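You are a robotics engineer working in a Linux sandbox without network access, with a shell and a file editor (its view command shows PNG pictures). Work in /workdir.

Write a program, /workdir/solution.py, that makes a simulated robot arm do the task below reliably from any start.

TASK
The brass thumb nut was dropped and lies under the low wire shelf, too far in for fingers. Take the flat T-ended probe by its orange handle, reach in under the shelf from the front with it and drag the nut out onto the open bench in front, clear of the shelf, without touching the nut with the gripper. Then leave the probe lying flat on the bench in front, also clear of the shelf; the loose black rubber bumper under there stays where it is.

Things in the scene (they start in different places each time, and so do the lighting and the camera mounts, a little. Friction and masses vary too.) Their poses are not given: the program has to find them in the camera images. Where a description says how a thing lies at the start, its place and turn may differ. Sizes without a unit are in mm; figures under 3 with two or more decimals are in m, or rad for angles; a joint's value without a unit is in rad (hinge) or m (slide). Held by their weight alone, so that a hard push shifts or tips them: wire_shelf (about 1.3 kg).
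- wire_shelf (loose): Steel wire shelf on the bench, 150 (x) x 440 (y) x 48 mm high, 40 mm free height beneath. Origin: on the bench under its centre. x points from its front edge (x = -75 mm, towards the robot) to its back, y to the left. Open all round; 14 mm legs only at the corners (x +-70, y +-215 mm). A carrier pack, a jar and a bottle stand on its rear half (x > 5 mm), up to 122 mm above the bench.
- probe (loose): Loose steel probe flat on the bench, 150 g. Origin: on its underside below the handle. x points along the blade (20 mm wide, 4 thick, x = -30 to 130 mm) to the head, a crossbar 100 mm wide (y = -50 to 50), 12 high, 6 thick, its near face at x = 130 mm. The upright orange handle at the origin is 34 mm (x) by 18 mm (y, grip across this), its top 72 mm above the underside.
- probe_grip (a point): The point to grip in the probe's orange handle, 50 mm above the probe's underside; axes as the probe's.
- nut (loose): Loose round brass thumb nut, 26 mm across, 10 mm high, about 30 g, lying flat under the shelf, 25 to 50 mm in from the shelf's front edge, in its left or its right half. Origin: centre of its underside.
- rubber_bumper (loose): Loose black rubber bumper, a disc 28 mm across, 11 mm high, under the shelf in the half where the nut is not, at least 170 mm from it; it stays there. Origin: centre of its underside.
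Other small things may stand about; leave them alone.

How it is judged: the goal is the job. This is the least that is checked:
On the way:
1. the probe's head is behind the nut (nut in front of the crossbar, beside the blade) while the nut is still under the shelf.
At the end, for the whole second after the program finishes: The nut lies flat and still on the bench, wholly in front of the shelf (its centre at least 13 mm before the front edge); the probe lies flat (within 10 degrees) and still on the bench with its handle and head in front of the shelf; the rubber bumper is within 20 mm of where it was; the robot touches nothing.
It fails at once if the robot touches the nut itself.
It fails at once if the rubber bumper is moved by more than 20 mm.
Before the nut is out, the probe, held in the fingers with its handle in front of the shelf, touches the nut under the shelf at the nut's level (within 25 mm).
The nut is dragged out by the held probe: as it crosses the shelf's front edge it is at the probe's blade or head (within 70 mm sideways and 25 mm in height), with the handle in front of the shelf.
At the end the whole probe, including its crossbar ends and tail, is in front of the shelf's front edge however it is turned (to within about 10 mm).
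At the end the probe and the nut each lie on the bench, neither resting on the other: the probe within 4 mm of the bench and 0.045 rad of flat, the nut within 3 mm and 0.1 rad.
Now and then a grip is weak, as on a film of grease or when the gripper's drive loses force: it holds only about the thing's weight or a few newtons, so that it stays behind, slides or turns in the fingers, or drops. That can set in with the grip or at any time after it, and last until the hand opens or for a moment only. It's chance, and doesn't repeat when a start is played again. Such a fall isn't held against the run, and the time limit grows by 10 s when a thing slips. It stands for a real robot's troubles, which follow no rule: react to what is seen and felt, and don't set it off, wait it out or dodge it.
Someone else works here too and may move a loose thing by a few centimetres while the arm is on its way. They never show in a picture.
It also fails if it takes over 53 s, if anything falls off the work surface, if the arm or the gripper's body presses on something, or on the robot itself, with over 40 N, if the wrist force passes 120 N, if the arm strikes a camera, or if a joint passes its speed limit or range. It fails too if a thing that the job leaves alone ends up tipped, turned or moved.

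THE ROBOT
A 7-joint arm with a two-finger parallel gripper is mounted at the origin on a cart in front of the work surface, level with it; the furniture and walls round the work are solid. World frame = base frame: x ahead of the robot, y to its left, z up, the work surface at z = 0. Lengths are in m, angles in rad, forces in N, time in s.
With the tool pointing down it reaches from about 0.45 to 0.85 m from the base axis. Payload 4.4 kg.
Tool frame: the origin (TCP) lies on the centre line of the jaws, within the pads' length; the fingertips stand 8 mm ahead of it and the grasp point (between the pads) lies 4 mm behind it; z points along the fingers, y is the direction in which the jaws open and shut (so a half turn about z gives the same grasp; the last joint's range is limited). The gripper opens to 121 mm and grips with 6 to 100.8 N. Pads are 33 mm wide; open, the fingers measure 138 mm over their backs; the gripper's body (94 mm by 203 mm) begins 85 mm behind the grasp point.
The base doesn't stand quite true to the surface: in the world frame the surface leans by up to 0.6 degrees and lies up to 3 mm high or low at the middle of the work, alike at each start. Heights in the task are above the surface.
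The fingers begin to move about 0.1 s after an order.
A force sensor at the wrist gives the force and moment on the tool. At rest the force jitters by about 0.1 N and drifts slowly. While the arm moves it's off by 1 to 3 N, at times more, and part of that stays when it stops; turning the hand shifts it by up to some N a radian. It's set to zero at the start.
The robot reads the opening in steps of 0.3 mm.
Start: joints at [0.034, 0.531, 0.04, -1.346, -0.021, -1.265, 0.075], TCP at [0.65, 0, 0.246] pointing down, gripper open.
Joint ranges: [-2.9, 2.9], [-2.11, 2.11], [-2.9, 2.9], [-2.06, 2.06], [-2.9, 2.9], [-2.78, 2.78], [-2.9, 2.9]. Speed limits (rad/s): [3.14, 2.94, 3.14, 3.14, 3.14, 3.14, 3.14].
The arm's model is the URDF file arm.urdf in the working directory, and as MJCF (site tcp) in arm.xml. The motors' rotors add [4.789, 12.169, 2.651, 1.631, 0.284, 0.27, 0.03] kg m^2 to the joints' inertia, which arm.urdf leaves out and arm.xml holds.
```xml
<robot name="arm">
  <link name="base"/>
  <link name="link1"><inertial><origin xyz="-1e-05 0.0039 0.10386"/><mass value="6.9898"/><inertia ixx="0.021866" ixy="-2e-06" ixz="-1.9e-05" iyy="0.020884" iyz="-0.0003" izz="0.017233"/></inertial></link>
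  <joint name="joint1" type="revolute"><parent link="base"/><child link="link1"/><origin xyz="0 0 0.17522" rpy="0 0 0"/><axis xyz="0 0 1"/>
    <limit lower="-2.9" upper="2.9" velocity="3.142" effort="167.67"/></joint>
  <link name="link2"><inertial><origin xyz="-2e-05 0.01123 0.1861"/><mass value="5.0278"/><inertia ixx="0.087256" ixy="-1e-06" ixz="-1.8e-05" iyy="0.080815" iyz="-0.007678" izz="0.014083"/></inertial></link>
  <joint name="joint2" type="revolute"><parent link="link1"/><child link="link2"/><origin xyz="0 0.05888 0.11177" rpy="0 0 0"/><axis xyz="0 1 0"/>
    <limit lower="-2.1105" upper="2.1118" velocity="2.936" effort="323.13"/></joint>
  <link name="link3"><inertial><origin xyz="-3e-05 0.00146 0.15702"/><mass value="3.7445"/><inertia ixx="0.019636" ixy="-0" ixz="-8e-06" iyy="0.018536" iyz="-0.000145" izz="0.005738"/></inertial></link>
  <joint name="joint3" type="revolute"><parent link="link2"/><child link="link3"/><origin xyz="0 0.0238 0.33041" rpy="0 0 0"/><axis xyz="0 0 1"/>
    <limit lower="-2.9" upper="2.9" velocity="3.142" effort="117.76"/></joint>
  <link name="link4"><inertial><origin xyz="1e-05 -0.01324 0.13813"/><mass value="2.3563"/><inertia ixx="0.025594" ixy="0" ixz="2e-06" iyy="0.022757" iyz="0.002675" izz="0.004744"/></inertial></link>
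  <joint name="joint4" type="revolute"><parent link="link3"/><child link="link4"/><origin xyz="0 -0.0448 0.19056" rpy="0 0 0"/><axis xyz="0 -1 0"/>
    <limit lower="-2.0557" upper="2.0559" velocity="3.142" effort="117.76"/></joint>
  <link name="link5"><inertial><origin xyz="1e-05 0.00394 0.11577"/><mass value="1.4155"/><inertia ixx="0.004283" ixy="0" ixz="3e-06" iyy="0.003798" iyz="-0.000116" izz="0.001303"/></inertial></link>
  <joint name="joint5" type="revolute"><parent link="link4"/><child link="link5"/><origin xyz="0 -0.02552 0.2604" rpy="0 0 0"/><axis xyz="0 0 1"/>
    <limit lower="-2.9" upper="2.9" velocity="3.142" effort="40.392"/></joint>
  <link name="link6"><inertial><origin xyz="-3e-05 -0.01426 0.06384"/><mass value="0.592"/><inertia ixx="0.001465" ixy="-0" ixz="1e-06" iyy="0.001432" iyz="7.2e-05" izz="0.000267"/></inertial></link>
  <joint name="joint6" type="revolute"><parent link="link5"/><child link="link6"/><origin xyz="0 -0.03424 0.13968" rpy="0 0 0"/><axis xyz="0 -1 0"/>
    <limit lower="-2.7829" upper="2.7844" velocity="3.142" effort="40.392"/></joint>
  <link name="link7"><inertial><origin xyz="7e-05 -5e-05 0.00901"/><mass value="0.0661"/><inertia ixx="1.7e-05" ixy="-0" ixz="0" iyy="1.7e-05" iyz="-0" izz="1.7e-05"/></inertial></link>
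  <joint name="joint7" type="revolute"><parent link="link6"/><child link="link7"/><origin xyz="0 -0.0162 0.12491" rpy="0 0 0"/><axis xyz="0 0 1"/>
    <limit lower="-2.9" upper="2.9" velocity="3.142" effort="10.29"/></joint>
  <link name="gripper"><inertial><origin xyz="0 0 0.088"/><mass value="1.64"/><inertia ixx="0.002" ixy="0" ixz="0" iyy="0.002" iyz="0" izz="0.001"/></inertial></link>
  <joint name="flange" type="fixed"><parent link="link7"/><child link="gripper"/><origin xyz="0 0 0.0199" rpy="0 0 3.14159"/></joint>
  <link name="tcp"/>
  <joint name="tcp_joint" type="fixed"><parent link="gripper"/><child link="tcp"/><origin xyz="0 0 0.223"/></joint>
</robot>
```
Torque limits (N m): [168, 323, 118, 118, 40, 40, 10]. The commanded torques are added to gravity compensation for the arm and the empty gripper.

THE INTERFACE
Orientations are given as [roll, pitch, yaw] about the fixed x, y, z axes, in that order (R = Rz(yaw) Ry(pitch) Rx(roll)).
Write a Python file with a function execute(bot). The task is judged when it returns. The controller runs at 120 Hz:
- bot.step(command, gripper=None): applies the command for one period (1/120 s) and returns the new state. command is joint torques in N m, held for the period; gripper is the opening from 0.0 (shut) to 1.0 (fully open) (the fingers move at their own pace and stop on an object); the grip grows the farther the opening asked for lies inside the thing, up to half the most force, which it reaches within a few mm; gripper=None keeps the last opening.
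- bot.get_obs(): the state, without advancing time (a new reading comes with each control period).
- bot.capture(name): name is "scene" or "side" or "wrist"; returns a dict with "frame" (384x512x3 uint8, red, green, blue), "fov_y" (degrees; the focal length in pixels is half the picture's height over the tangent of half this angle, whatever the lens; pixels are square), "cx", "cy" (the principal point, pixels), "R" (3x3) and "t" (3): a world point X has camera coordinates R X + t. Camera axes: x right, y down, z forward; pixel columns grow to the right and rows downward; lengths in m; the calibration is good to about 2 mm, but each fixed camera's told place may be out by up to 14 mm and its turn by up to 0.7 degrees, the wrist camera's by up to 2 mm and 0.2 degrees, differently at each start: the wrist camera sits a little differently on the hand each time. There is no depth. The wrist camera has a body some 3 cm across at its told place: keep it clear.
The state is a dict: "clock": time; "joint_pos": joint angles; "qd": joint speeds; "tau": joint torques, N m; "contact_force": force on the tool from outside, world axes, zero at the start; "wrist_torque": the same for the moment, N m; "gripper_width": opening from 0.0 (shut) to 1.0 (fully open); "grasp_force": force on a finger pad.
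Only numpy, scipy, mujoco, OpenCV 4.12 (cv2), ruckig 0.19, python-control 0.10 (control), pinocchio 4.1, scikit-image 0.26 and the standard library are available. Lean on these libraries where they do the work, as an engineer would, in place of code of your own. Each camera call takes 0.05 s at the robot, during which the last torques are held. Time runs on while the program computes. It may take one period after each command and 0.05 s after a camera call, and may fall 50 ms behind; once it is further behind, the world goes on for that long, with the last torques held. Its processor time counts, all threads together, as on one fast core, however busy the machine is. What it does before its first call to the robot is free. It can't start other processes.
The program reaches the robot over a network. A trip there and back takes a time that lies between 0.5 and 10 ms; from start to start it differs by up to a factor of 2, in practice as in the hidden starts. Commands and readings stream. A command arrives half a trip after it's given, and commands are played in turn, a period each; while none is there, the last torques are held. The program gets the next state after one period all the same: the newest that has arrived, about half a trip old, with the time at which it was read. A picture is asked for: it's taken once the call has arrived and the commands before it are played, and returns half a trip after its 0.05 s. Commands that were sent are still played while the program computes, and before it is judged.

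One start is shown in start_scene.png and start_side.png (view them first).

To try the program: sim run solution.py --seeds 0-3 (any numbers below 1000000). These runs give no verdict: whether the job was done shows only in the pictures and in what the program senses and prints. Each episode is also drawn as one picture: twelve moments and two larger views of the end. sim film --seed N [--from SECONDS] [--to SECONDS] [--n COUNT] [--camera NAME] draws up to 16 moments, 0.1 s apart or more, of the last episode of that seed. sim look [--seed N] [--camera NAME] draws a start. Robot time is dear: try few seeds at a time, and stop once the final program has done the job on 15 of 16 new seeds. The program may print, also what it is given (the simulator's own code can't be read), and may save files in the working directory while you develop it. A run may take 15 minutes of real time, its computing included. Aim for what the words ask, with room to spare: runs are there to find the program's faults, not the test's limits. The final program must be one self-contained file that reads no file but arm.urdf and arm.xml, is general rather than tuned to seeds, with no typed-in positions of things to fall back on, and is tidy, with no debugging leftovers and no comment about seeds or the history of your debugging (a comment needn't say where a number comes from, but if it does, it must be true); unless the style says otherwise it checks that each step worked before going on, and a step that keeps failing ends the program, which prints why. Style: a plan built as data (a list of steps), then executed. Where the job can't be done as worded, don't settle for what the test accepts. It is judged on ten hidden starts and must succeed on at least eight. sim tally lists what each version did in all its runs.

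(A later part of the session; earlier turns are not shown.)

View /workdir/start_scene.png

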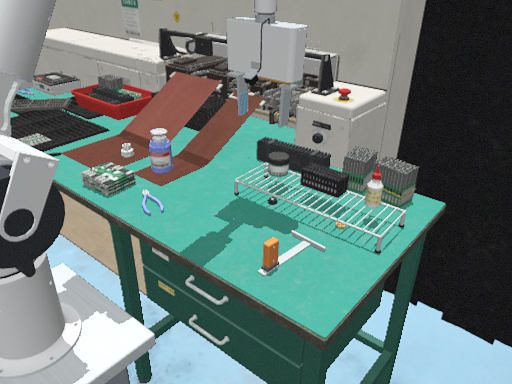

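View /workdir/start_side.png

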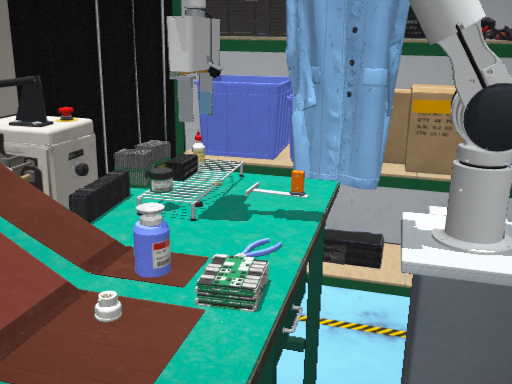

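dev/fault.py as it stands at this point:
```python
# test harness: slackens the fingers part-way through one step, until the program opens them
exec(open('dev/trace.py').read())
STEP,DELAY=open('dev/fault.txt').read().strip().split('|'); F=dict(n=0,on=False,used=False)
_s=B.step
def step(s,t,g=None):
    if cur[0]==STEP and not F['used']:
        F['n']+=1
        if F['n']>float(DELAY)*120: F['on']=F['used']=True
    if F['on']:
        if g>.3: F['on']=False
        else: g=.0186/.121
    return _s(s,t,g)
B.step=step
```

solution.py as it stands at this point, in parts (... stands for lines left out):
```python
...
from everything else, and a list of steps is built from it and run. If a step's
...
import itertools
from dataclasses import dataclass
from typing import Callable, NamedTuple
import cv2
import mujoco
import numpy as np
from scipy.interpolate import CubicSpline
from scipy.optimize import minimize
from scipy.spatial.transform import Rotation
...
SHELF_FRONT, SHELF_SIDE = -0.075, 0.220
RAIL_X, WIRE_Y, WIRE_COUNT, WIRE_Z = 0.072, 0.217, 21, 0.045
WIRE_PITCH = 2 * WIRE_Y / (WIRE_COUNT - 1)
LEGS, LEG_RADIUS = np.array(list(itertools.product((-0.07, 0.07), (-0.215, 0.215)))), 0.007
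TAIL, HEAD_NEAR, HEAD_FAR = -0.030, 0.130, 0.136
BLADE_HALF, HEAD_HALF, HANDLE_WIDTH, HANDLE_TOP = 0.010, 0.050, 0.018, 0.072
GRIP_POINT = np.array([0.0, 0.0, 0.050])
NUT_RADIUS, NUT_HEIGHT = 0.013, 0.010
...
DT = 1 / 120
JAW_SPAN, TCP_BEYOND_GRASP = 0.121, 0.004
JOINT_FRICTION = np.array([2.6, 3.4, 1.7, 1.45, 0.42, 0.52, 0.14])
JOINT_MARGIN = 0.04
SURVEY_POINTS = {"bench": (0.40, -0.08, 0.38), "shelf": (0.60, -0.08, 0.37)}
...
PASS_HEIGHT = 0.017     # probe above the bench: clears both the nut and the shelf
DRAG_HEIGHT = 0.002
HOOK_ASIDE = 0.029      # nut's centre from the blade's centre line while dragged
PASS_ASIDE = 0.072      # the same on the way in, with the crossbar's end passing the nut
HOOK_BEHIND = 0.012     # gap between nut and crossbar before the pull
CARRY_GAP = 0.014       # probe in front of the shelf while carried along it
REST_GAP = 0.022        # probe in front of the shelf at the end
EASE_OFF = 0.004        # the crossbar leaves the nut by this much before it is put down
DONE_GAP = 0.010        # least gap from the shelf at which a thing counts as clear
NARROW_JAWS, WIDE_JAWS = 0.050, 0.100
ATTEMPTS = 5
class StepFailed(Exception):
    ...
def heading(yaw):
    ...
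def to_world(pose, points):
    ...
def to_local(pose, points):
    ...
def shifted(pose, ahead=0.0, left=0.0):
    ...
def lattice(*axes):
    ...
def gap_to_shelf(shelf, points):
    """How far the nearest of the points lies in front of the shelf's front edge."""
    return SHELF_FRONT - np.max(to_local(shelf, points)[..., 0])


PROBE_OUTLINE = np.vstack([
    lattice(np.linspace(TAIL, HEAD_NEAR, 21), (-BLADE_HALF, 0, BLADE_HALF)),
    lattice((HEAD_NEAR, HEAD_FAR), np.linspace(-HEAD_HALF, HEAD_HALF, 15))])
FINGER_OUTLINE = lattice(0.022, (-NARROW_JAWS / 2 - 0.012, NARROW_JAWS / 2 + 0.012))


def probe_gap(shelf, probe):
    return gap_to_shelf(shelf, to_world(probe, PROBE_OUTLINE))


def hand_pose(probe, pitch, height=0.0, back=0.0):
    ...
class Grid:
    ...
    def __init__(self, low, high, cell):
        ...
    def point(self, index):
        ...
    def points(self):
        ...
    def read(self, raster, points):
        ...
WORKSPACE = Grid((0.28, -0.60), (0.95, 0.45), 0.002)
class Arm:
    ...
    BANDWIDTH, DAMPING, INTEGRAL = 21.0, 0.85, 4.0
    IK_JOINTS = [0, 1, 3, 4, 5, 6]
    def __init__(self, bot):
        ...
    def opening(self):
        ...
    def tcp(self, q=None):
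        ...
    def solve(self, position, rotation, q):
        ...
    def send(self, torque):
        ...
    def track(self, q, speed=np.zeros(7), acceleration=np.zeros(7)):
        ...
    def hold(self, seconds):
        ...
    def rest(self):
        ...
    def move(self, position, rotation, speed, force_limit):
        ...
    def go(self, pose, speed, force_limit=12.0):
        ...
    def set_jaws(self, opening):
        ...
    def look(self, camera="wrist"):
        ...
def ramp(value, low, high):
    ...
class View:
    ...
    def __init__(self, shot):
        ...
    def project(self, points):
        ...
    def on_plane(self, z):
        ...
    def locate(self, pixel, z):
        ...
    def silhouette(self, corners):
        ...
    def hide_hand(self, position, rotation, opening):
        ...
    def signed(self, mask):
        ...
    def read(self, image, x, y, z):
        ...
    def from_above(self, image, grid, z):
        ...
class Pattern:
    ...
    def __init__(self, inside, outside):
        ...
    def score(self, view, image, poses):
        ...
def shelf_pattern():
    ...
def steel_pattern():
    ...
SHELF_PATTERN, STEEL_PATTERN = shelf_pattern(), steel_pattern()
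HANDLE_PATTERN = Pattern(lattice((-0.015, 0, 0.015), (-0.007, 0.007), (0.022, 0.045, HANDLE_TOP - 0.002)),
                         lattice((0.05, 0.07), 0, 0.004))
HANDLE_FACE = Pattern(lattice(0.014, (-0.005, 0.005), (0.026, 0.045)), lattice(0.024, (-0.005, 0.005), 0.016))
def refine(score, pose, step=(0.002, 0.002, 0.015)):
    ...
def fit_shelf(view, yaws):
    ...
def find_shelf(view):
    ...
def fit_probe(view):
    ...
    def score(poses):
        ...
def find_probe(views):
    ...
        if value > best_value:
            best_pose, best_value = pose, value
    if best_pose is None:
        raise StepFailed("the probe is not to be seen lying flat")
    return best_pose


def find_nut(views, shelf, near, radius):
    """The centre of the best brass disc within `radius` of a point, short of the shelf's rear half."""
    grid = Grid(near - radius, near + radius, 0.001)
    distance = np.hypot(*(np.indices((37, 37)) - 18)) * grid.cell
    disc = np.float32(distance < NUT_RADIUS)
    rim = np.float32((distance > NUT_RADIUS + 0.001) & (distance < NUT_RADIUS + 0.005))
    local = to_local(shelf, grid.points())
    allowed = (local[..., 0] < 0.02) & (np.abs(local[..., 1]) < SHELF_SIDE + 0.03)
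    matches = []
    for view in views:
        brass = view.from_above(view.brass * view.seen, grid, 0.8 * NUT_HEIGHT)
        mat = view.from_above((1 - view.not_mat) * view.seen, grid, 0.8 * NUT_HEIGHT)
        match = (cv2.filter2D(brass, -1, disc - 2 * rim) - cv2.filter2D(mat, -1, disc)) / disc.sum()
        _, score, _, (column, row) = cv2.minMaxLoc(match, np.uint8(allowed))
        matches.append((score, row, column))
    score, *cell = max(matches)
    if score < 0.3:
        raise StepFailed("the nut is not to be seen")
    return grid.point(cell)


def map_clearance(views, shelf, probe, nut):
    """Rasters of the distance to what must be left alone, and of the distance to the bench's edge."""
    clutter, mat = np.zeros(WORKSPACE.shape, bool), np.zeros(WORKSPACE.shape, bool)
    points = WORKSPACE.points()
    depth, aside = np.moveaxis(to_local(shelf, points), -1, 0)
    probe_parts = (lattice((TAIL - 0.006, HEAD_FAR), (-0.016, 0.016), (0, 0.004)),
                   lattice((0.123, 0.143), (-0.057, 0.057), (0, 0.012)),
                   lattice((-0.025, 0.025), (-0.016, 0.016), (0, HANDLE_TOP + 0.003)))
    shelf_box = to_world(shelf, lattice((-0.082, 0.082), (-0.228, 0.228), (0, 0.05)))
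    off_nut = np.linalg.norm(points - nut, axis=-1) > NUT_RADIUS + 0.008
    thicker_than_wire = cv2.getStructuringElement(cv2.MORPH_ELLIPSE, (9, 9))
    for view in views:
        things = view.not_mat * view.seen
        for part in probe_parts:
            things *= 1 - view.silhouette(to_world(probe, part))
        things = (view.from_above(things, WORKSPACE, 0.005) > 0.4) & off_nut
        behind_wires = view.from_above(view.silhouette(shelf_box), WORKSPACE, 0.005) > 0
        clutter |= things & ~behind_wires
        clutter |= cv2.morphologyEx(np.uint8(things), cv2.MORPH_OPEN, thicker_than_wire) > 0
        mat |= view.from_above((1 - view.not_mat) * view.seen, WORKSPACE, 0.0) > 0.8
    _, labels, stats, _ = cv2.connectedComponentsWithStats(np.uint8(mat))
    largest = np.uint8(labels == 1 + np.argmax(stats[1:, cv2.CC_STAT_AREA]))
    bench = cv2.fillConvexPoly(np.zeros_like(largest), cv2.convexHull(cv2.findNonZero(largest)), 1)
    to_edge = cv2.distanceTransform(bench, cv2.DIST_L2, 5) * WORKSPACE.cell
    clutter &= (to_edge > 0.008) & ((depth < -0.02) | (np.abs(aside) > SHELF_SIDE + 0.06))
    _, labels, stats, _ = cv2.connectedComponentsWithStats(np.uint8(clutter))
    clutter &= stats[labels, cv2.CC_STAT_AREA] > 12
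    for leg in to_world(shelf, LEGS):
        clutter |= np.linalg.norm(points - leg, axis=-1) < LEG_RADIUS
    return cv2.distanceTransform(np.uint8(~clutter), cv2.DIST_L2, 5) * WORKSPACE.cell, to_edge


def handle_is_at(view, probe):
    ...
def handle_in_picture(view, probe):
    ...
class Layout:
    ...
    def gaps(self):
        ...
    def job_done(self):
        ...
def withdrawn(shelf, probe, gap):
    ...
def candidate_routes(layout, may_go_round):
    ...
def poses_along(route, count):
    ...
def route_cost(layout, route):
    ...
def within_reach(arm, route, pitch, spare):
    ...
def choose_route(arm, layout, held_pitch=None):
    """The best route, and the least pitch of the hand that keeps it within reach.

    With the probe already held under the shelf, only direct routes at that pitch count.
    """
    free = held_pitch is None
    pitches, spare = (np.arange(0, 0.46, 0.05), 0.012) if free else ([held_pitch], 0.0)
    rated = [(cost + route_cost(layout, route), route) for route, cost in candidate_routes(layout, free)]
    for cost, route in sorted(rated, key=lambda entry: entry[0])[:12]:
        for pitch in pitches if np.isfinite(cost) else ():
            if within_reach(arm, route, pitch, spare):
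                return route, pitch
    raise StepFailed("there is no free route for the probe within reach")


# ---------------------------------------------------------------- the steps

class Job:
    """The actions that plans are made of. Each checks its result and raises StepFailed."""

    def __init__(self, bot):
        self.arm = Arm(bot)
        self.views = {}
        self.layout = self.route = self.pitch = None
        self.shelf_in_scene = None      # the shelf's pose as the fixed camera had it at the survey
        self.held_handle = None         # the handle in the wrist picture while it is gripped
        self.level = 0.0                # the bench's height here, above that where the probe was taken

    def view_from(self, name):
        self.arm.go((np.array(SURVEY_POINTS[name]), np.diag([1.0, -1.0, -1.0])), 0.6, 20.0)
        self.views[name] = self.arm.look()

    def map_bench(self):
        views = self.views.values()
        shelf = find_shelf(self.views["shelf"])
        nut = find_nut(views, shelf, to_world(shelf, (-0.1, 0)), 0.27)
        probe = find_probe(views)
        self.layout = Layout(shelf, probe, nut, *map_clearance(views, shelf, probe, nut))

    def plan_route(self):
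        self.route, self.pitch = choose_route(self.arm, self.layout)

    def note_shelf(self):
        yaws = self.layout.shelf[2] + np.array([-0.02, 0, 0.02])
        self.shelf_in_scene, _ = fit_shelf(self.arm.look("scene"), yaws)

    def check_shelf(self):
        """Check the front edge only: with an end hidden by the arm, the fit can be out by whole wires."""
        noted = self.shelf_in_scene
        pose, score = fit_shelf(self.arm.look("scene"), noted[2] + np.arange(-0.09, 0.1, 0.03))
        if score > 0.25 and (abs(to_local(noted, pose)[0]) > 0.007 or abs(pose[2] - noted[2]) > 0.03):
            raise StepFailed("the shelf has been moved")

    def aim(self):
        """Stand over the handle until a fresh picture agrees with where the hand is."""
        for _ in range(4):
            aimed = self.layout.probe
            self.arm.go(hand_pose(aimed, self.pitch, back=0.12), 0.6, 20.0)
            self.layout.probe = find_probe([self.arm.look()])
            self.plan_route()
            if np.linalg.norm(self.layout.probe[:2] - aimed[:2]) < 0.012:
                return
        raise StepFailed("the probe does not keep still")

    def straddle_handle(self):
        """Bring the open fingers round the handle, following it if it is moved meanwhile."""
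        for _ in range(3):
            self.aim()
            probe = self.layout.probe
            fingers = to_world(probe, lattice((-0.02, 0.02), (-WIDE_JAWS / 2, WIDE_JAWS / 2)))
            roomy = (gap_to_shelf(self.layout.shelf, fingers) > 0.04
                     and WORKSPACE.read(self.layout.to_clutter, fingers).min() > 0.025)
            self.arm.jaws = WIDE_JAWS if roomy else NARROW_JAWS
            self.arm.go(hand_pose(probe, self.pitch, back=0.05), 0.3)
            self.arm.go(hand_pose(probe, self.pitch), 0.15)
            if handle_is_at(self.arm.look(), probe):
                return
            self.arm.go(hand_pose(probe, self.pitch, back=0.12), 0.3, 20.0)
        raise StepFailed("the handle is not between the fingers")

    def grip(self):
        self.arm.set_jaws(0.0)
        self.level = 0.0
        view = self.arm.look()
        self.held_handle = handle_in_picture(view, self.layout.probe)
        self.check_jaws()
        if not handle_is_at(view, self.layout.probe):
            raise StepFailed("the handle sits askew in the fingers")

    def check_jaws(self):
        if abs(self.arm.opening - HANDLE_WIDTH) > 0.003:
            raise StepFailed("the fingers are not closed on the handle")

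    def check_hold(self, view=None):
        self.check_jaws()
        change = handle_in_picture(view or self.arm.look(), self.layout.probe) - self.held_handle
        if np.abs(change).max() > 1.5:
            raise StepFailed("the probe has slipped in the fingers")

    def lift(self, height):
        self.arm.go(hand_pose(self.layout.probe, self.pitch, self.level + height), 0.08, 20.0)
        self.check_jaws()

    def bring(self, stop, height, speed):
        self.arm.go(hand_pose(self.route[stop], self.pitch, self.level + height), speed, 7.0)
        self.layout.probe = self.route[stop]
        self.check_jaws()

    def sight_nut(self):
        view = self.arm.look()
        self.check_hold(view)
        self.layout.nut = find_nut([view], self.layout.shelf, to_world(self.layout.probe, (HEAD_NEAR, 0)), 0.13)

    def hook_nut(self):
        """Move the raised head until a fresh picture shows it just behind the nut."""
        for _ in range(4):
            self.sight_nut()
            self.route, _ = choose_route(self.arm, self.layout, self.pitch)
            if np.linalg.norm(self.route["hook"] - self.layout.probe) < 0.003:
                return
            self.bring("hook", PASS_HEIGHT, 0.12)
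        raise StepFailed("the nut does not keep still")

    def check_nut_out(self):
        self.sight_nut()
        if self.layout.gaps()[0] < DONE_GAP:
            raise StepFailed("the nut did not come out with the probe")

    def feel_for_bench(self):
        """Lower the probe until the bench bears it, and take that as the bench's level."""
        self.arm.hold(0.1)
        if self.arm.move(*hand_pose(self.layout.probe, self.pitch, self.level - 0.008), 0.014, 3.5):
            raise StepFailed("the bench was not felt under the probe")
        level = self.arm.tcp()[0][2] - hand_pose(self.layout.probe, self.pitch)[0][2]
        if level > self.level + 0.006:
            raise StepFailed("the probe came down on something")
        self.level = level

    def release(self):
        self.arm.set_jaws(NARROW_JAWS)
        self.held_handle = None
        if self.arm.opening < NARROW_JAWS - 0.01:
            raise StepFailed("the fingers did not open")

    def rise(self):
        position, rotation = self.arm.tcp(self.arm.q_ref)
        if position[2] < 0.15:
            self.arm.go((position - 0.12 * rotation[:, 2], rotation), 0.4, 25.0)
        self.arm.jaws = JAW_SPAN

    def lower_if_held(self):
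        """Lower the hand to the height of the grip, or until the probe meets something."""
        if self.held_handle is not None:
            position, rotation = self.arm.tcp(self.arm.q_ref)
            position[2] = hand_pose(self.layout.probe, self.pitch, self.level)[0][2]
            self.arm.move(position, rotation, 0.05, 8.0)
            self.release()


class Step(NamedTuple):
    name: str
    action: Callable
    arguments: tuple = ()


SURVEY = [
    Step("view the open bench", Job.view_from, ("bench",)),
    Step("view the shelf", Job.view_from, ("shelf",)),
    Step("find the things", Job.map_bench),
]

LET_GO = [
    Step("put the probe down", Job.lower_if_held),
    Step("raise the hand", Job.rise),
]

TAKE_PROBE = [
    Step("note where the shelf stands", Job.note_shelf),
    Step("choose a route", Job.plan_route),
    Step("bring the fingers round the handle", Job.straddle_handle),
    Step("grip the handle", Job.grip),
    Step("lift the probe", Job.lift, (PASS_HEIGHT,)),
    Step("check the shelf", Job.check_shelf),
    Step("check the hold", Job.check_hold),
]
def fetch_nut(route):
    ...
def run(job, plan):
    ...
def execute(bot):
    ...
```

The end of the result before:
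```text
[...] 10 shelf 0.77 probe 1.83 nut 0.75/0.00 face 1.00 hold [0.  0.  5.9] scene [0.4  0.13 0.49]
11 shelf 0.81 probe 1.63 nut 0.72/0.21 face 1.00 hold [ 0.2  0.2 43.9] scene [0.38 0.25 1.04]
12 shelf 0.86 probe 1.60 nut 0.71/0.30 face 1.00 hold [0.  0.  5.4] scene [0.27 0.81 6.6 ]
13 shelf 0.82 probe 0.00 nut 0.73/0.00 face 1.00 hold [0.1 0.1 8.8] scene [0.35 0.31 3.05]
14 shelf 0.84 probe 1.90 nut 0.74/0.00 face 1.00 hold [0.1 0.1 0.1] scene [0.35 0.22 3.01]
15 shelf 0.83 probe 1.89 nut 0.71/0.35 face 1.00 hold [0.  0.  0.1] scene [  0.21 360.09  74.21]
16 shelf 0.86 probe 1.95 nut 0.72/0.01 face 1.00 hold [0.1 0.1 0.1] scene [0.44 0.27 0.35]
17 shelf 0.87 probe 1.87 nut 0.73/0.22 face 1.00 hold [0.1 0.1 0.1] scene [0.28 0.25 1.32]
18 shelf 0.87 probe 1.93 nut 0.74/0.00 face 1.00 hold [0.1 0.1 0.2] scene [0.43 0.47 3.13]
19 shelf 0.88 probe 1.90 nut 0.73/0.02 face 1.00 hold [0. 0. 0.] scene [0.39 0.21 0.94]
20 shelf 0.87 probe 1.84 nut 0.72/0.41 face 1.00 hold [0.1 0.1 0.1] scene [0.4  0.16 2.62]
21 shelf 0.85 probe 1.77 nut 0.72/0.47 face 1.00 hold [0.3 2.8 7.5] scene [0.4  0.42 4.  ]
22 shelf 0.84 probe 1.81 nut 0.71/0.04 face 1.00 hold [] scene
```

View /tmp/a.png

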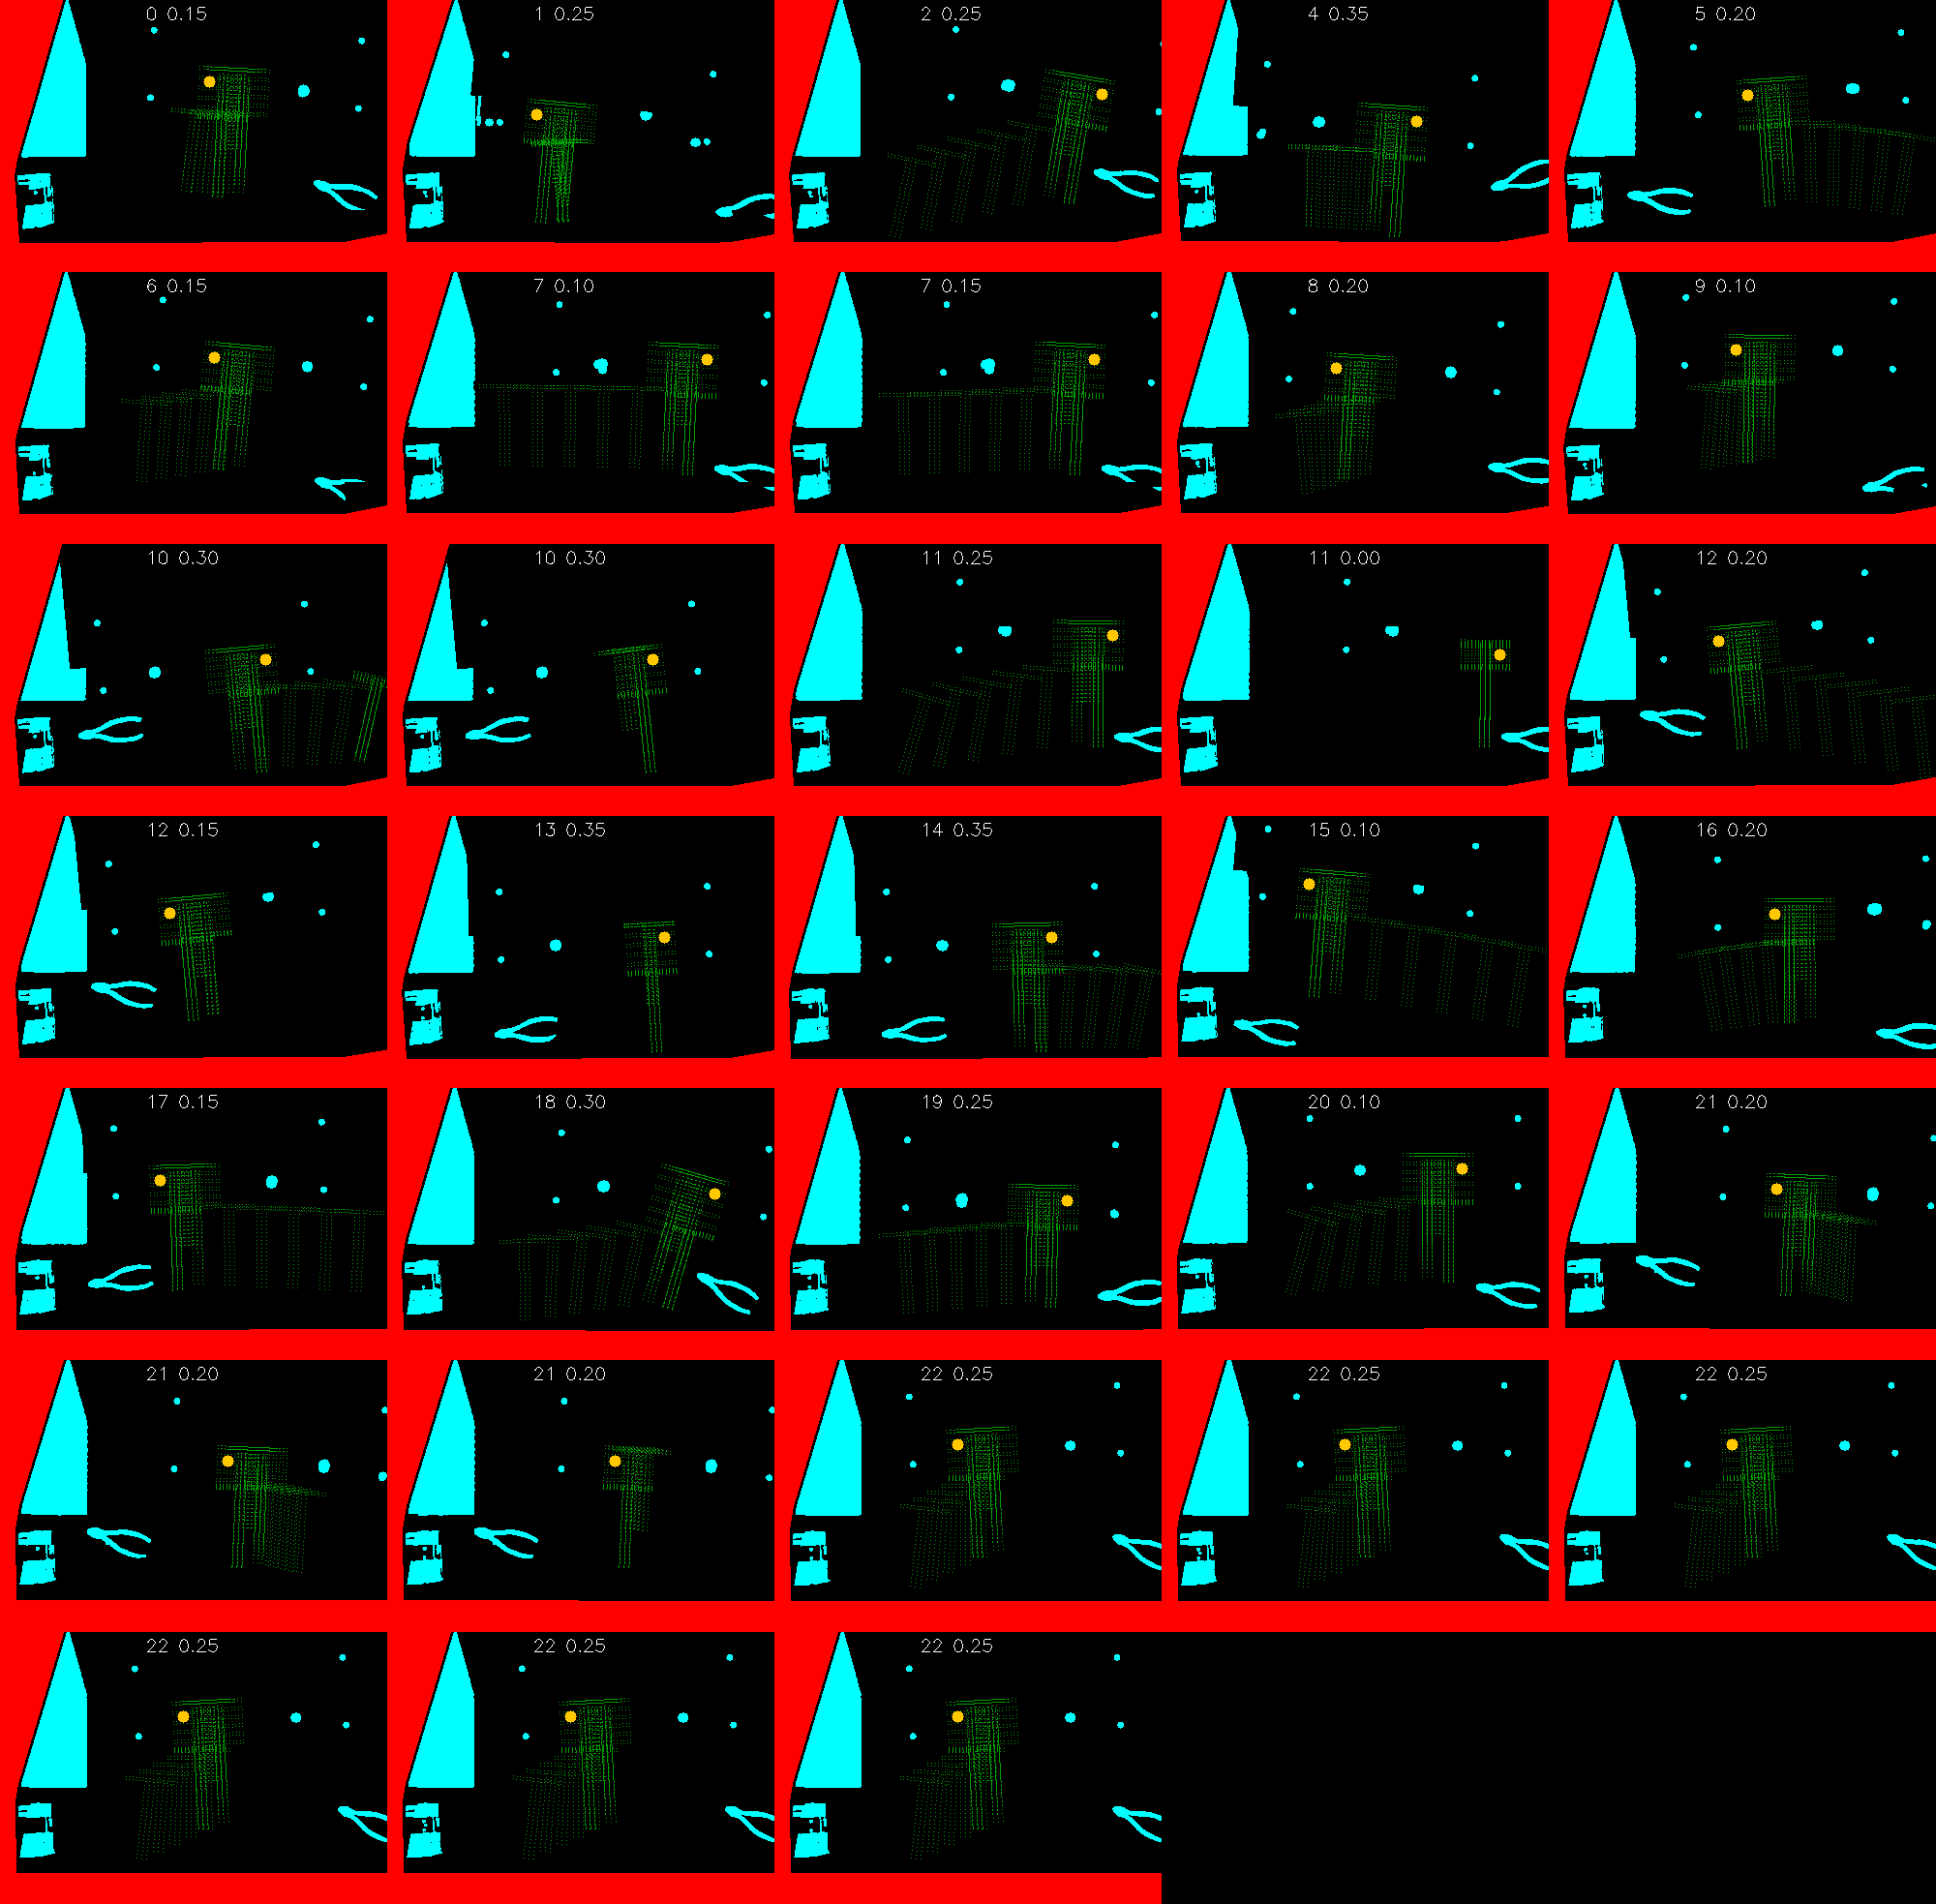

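```bash
cd /workdir && python - <<'E'
exec(open('dev/ed.py').read())
rep('def find_nut(views, shelf, near, radius):','def find_nut(views, shelf, probe, near, radius):')
rep('''        brass = view.from_above(view.brass * view.seen, grid, 0.8 * NUT_HEIGHT)
''','''        off_handle = 1 - view.silhouette(to_world(probe, HANDLE_BOX))
        brass = view.from_above(view.brass * view.seen * off_handle, grid, 0.8 * NUT_HEIGHT)
''')
rep('''                   lattice((-0.025, 0.025), (-0.016, 0.016), (0, HANDLE_TOP + 0.003)))''','''                   HANDLE_BOX)''')
rep('''(0, 0.012)),
                   HANDLE_BOX)''','''(0, 0.012)), HANDLE_BOX)''')
rep('''FINGER_OUTLINE = ''','''HANDLE_BOX = lattice((-0.025, 0.025), (-0.016, 0.016), (0, HANDLE_TOP + 0.003))
FINGER_OUTLINE = ''')
rep('''        nut = find_nut(views, shelf, to_world(shelf, (-0.1, 0)), 0.27)
        probe = find_probe(views)
''','''        probe = find_probe(views)
        nut = find_nut(views, shelf, probe, to_world(shelf, (-0.1, 0)), 0.27)
''')
rep('''        view = self.arm.look()
        self.check_hold(view)
        self.layout.nut = find_nut([view], self.layout.shelf, to_world(self.layout.probe, (HEAD_NEAR, 0)), 0.13)
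''','''        view, probe = self.arm.look(), self.layout.probe
        self.check_hold(view)
        self.layout.nut = find_nut([view], self.layout.shelf, probe, to_world(probe, (HEAD_NEAR, 0)), 0.13)
''')
rep('''        if score > 0.25 and (abs(to_local(noted, pose)[0]) > 0.007 or abs(pose[2] - noted[2]) > 0.03):
''','''        offset = to_local(noted, pose)
        credible = score > 0.28 and np.linalg.norm(offset) < 0.12
        if credible and (abs(offset[0]) > 0.007 or abs(pose[2] - noted[2]) > 0.03):
''')
save()
E
grep -m2 -A1 "lift the probe" /tmp/out_5.txt | head -1
f(){ echo "$2" > dev/fault.txt; echo "== $2"; sim run dev/fault.py --seeds $1 > /tmp/out_$1.txt; grep -E "^seed|peaks|At [0-9]|Done|Giving|saved|Error|Trace|reach over" /tmp/out_$1.txt; }
f 9 "drag the nut out|1.15"; awk 'length>115' solution.py; sed -n '/^# -* vision/,/^# -* choosing/p' solution.py
```

```text
      6.8 lift the probe: F 3.8 grip 14-17 lvl 0.0
== drag the nut out|1.15
seed 9: ran (20.76 s, 0.88 s of it while the program computed)
  peaks (forces smoothed over 0.04 s; joint_speed as a share of its limit): {'wrist_N': 8.08, 'joint_speed': 0.34}; upsets: ['probe was moved 22 mm at 3.7 s']
    At 15.4 s, check the nut: the probe has slipped in the fingers.
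    Done: the nut lies 24 mm and the probe 18 mm clear of the shelf.
    saved 23
seed 9 drawn, picture: /workdir/pics/film_25_9.png
# ---------------------------------------------------------------- vision

def ramp(value, low, high):
    return np.clip((value - low) / (high - low), 0, 1)


class View:
    """A calibrated picture, as soft colour masks that shadows leave alone."""

    def __init__(self, shot):
        red, green, blue = cv2.split(cv2.GaussianBlur(shot["frame"].astype(np.float32), (0, 0), 0.6) + 3)
        focal = red.shape[0] / 2 / np.tan(np.radians(shot["fov_y"]) / 2)
        lens = np.array([[focal, 0, shot["cx"]], [0, focal, shot["cy"]], [0, 0, 1]])
        self.projection = lens @ np.column_stack([shot["R"], shot["t"]])
        redness, blueness = red / green, blue / green
        on_mat = (redness < 0.7) & (blueness < 1.0)
        mat_red, mat_blue = (float(np.median(ratio[on_mat][::16])) for ratio in (redness, blueness))
        self.not_mat = np.maximum(ramp(redness, mat_red + 0.15, 0.9), ramp(blueness - mat_blue, 0.2, 0.4))
        # Hue runs from red (0) to yellow (1), and unlike the ratios it is hardly changed by haze.
        hue = (green - blue) / np.maximum(red - blue, 1)
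        warm = ramp(1 - blue / red, 0.17, 0.3) * ramp(red - blue, 10, 22) * (1 - ramp(hue, 1.05, 1.3))
        self.orange = warm * ramp(hue, 0.31, 0.37)      # takes in yellow: a brightly lit handle turns that
        self.brass = warm * ramp(hue, 0.52, 0.6)
        self.seen = np.ones_like(red)

    def project(self, points):
        image = points @ self.projection[:, :3].T + self.projection[:, 3]
        return (image[:, :2] / image[:, 2:]).astype(np.float32)

    def on_plane(self, z):
        """Homography from (x, y) at the height z to pixels."""
        p = self.projection
        return np.column_stack([p[:, 0], p[:, 1], p[:, 2] * z + p[:, 3]])

    def locate(self, pixel, z):
        point = np.linalg.solve(self.on_plane(z), (*pixel, 1))
        return point[:2] / point[2]

    def silhouette(self, corners):
        mask = np.zeros_like(self.seen)
        return cv2.fillConvexPoly(mask, cv2.convexHull(np.int32(self.project(corners).round())), 1)

    def hide_hand(self, position, rotation, opening):
        body = lattice((-0.1, 0.034), (-0.3, 0.3), (-0.114, -0.13))
        fingers = [lattice((-0.02, 0.02), side * (opening / 2 + np.array([-0.003, 0.014])), (0.011, -0.12))
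                   for side in (-1, 1)]
        for part in (body, *fingers):
            self.seen *= 1 - self.silhouette(part @ rotation.T + position)

    def signed(self, mask):
        """+1 in the mask, -1 outside it and 0 where the hand hides the scene."""
        return (2 * mask - 1) * self.seen

    def read(self, image, x, y, z):
        u, v, w = (a * x + b * y + (c * z + d) for a, b, c, d in np.float32(self.projection))
        return cv2.remap(image, u / w, v / w, cv2.INTER_LINEAR)

    def from_above(self, image, grid, z):
        to_bench = np.array([[0, grid.cell, grid.low[0]], [grid.cell, 0, grid.low[1]], [0, 0, 1]])
        return cv2.warpPerspective(image, self.on_plane(z) @ to_bench, grid.shape[::-1],
                                   flags=cv2.INTER_LINEAR | cv2.WARP_INVERSE_MAP)


class Pattern:
    """Points of a thing that should fall inside a mask, and points that should fall outside."""

    def __init__(self, inside, outside):
        self.points = np.vstack([inside, outside])
        self.weights = np.repeat([0.5 / len(inside), -0.5 / len(outside)], [len(inside), len(outside)])

    def score(self, view, image, poses):
        """The match, up to 1, with a signed mask, at one pose or at each of many."""
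        x, y, yaw = np.atleast_2d(np.float32(poses)).T[..., None]
        px, py, pz = np.float32(self.points.T)
        c, s = np.cos(yaw), np.sin(yaw)
        scores = view.read(image, x + c * px - s * py, y + s * px + c * py, pz) @ self.weights
        return scores.reshape(np.shape(poses)[:-1])


def shelf_pattern():
    wires, along = np.linspace(-WIRE_Y, WIRE_Y, WIRE_COUNT), np.linspace(-0.064, 0.064, 17)
    across = np.linspace(-WIRE_Y, WIRE_Y, 121)
    gaps = np.append(wires - WIRE_PITCH / 2, WIRE_Y + WIRE_PITCH / 2)
    beyond = (-WIRE_Y - WIRE_PITCH, WIRE_Y + WIRE_PITCH)
    return Pattern(
        np.vstack([lattice(along, wires, WIRE_Z), lattice((-RAIL_X, RAIL_X), across, WIRE_Z)]),
        np.vstack([lattice(along, np.append(gaps, beyond), WIRE_Z),
                   lattice((-RAIL_X - 0.008, RAIL_X + 0.008), across, WIRE_Z)]))


def steel_pattern():
    blade, bar = np.linspace(0.028, 0.120, 20), np.linspace(-0.048, 0.048, 25)
    return Pattern(
        np.vstack([lattice(blade, (-0.008, 0.008), 0.004), lattice((0.131, 0.135), bar, 0.010),
                   lattice(TAIL + 0.002, (-0.006, 0, 0.006), 0.004)]),
        np.vstack([lattice(blade, (-0.013, 0.013), 0.004), lattice(0.139, bar, 0.010),
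                   lattice(0.126, bar[np.abs(bar) > 0.014], 0.006),
                   lattice(TAIL - 0.003, (-0.006, 0, 0.006), 0.004)]))


SHELF_PATTERN, STEEL_PATTERN = shelf_pattern(), steel_pattern()
HANDLE_PATTERN = Pattern(lattice((-0.015, 0, 0.015), (-0.007, 0.007), (0.022, 0.045, HANDLE_TOP - 0.002)),
                         lattice((0.05, 0.07), 0, 0.004))
HANDLE_FACE = Pattern(lattice(0.014, (-0.005, 0.005), (0.026, 0.045)), lattice(0.024, (-0.005, 0.005), 0.016))


def refine(score, pose, step=(0.002, 0.002, 0.015)):
    simplex = np.vstack([pose, pose + np.diag(step)])
    best = minimize(lambda p: -score(p), pose, method="Nelder-Mead",
                    options={"initial_simplex": simplex, "xatol": 2e-4, "fatol": 1e-3})
    return best.x, -float(best.fun)


def fit_shelf(view, yaws):
    """The pose at which the wire pattern best matches the picture, and the score of the match."""
    image = view.signed(view.not_mat)
    top = view.from_above(image, WORKSPACE, WIRE_Z)
    matches = []
    for yaw in yaws:
        cells = np.round(to_world((0, 0, yaw), SHELF_PATTERN.points)[:, :2] / WORKSPACE.cell).astype(int)
        corner = cells.min(0)
        template = np.zeros(np.ptp(cells, axis=0) + 1, np.float32)
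        np.add.at(template, tuple((cells - corner).T), SHELF_PATTERN.weights)
        _, score, _, (column, row) = cv2.minMaxLoc(cv2.matchTemplate(top, template, cv2.TM_CCORR))
        matches.append((score, *WORKSPACE.point((row, column) - corner), yaw))
    return refine(lambda pose: SHELF_PATTERN.score(view, image, pose), np.array(max(matches)[1:]))


def find_shelf(view):
    pose, score = fit_shelf(view, np.arange(-0.3, 0.31, 0.02))
    if score < 0.35:
        raise StepFailed("the shelf is not to be seen")
    return pose


def fit_probe(view):
    """Matching probe poses with their scores, searched at every turn round the larger orange patches."""
    steel, orange = view.signed(view.not_mat), view.signed(view.orange)

    def score(poses):
        return STEEL_PATTERN.score(view, steel, poses) + HANDLE_PATTERN.score(view, orange, poses)

    _, _, stats, centres = cv2.connectedComponentsWithStats(np.uint8(orange > 0))
    nearby = lattice(*[np.arange(-0.016, 0.017, 0.004)] * 2, np.arange(-np.pi, np.pi, 0.05))
    for patch in 1 + np.argsort(-stats[1:, cv2.CC_STAT_AREA])[:4]:
        guesses = nearby + (*view.locate(centres[patch], 0.045), 0)
        pose, value = refine(score, guesses[np.argmax(score(guesses))])
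        if STEEL_PATTERN.score(view, steel, pose) > 0.25 and HANDLE_PATTERN.score(view, orange, pose) > 0.35:
            yield pose, value


def find_probe(views):
    """The first unmistakable match, or else the best one."""
    best_pose, best_value = None, 1.0
    for pose, value in itertools.chain.from_iterable(map(fit_probe, views)):
        if value > 1.4:
            return pose
        if value > best_value:
            best_pose, best_value = pose, value
    if best_pose is None:
        raise StepFailed("the probe is not to be seen lying flat")
    return best_pose


def find_nut(views, shelf, probe, near, radius):
    """The centre of the best brass disc within `radius` of a point, short of the shelf's rear half."""
    grid = Grid(near - radius, near + radius, 0.001)
    distance = np.hypot(*(np.indices((37, 37)) - 18)) * grid.cell
    disc = np.float32(distance < NUT_RADIUS)
    rim = np.float32((distance > NUT_RADIUS + 0.001) & (distance < NUT_RADIUS + 0.005))
    local = to_local(shelf, grid.points())
    allowed = (local[..., 0] < 0.02) & (np.abs(local[..., 1]) < SHELF_SIDE + 0.03)
    matches = []
    for view in views:
        off_handle = 1 - view.silhouette(to_world(probe, HANDLE_BOX))
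        brass = view.from_above(view.brass * view.seen * off_handle, grid, 0.8 * NUT_HEIGHT)
        mat = view.from_above((1 - view.not_mat) * view.seen, grid, 0.8 * NUT_HEIGHT)
        match = (cv2.filter2D(brass, -1, disc - 2 * rim) - cv2.filter2D(mat, -1, disc)) / disc.sum()
        _, score, _, (column, row) = cv2.minMaxLoc(match, np.uint8(allowed))
        matches.append((score, row, column))
    score, *cell = max(matches)
    if score < 0.3:
        raise StepFailed("the nut is not to be seen")
    return grid.point(cell)


def map_clearance(views, shelf, probe, nut):
    """Rasters of the distance to what must be left alone, and of the distance to the bench's edge."""
    clutter, mat = np.zeros(WORKSPACE.shape, bool), np.zeros(WORKSPACE.shape, bool)
    points = WORKSPACE.points()
    depth, aside = np.moveaxis(to_local(shelf, points), -1, 0)
    probe_parts = (lattice((TAIL - 0.006, HEAD_FAR), (-0.016, 0.016), (0, 0.004)),
                   lattice((0.123, 0.143), (-0.057, 0.057), (0, 0.012)), HANDLE_BOX)
    shelf_box = to_world(shelf, lattice((-0.082, 0.082), (-0.228, 0.228), (0, 0.05)))
    off_nut = np.linalg.norm(points - nut, axis=-1) > NUT_RADIUS + 0.008
    thicker_than_wire = cv2.getStructuringElement(cv2.MORPH_ELLIPSE, (9, 9))
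    for view in views:
        things = view.not_mat * view.seen
        for part in probe_parts:
            things *= 1 - view.silhouette(to_world(probe, part))
        things = (view.from_above(things, WORKSPACE, 0.005) > 0.4) & off_nut
        behind_wires = view.from_above(view.silhouette(shelf_box), WORKSPACE, 0.005) > 0
        clutter |= things & ~behind_wires
        clutter |= cv2.morphologyEx(np.uint8(things), cv2.MORPH_OPEN, thicker_than_wire) > 0
        mat |= view.from_above((1 - view.not_mat) * view.seen, WORKSPACE, 0.0) > 0.8
    _, labels, stats, _ = cv2.connectedComponentsWithStats(np.uint8(mat))
    largest = np.uint8(labels == 1 + np.argmax(stats[1:, cv2.CC_STAT_AREA]))
    bench = cv2.fillConvexPoly(np.zeros_like(largest), cv2.convexHull(cv2.findNonZero(largest)), 1)
    to_edge = cv2.distanceTransform(bench, cv2.DIST_L2, 5) * WORKSPACE.cell
    clutter &= (to_edge > 0.008) & ((depth < -0.02) | (np.abs(aside) > SHELF_SIDE + 0.06))
    _, labels, stats, _ = cv2.connectedComponentsWithStats(np.uint8(clutter))
    clutter &= stats[labels, cv2.CC_STAT_AREA] > 12
    for leg in to_world(shelf, LEGS):
        clutter |= np.linalg.norm(points - leg, axis=-1) < LEG_RADIUS
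    return cv2.distanceTransform(np.uint8(~clutter), cv2.DIST_L2, 5) * WORKSPACE.cell, to_edge


def handle_is_at(view, probe):
    """Whether a close picture shows the handle's front face where the probe pose puts it."""
    return HANDLE_FACE.score(view, 2 * view.orange - 1, probe) > 0.7


def handle_in_picture(view, probe):
    """Column, row, width and height in pixels of the handle between the fingers."""
    near = view.silhouette(to_world(probe, lattice((-0.04, 0.04), (-0.02, 0.02), (0, 0.1))))
    moments = cv2.moments(view.orange * near)
    area = max(moments["m00"], 1.0)
    return np.array([moments["m10"] / area, moments["m01"] / area,
                     np.sqrt(12 * moments["mu20"] / area), np.sqrt(12 * moments["mu02"] / area)])


# ---------------------------------------------------------------- choosing a route
```

```bash
cd /workdir && sim run solution.py --seeds 1000-1007 | tee /tmp/f1.txt | grep -v -e drawn -e printed:
```

```text
seed 1000: ran (21.05 s, 0.57 s of it while the program computed)
  peaks (forces smoothed over 0.04 s; joint_speed as a share of its limit): {'wrist_N': 9.82, 'joint_speed': 0.31}; upsets: ['probe was moved 30 mm at 3.3 s']
    Done: the nut lies 33 mm and the probe 22 mm clear of the shelf.
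seed 1001: ran (28.12 s, 0.72 s of it while the program computed)
  peaks (forces smoothed over 0.04 s; joint_speed as a share of its limit): {'wrist_N': 9.87, 'joint_speed': 0.32}; upsets: ['probe was moved 31 mm at 3.4 s']
    At 7.4 s, check the hold: the probe has slipped in the fingers.
    Done: the nut lies 33 mm and the probe 23 mm clear of the shelf.
seed 1002: ran (20.19 s, 0.5 s of it while the program computed)
  peaks (forces smoothed over 0.04 s; joint_speed as a share of its limit): {'wrist_N': 10.39, 'joint_speed': 0.32}
    Done: the nut lies 34 mm and the probe 24 mm clear of the shelf.
seed 1003: ran (21.23 s, 0.46 s of it while the program computed)
  peaks (forces smoothed over 0.04 s; joint_speed as a share of its limit): {'wrist_N': 7.4, 'joint_speed': 0.35}; upsets: ['probe was moved 34 mm at 3.3 s']
    Done: the nut lies 32 mm and the probe 22 mm clear of the shelf.
seed 1004: ran (20.46 s, 0.51 s of it while the program computed)
  peaks (forces smoothed over 0.04 s; joint_speed as a share of its limit): {'wrist_N': 9.92, 'joint_speed': 0.31}; upsets: ['probe was moved 32 mm at 3.4 s']
    Done: the nut lies 34 mm and the probe 23 mm clear of the shelf.
seed 1005: ran (20.63 s, 0.46 s of it while the program computed)
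  peaks (forces smoothed over 0.04 s; joint_speed as a share of its limit): {'wrist_N': 9.26, 'joint_speed': 0.32}
    Done: the nut lies 32 mm and the probe 22 mm clear of the shelf.
seed 1006: ran (31.09 s, 0.84 s of it while the program computed)
  peaks (forces smoothed over 0.04 s; joint_speed as a share of its limit): {'wrist_N': 31.9, 'joint_speed': 0.33}; upsets: ['probe was moved 27 mm at 3.4 s']
    At 9.5 s, carry the probe along the shelf: something is in the way.
    Done: the nut lies 47 mm and the probe 22 mm clear of the shelf.
seed 1007: ran (19.9 s, 0.33 s of it while the program computed)
  peaks (forces smoothed over 0.04 s; joint_speed as a share of its limit): {'wrist_N': 8.63, 'joint_speed': 0.31}; upsets: ['probe was moved 19 mm at 3.2 s']
    Done: the nut lies 31 mm and the probe 22 mm clear of the shelf.
8 run
```

```bash
cd /workdir && grep "1006 drawn" /tmp/f1.txt; sim film --seed 1006 --from 6.5 --to 11.5 --n 12 --camera wrist; sim film --seed 1006 --from 7.5 --to 10.5 --n 12 --camera side; ls -t pics | head -3
```

```text
seed 1006 drawn, picture: /workdir/pics/film_33_1006.png
picture: /workdir/pics/part_0_1006.png
picture: /workdir/pics/part_1_1006.png
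part_1_1006.png
part_0_1006.png
film_33_1007.png
```

View /workdir/pics/part_0_1006.png

View /workdir/pics/film_33_1006.png

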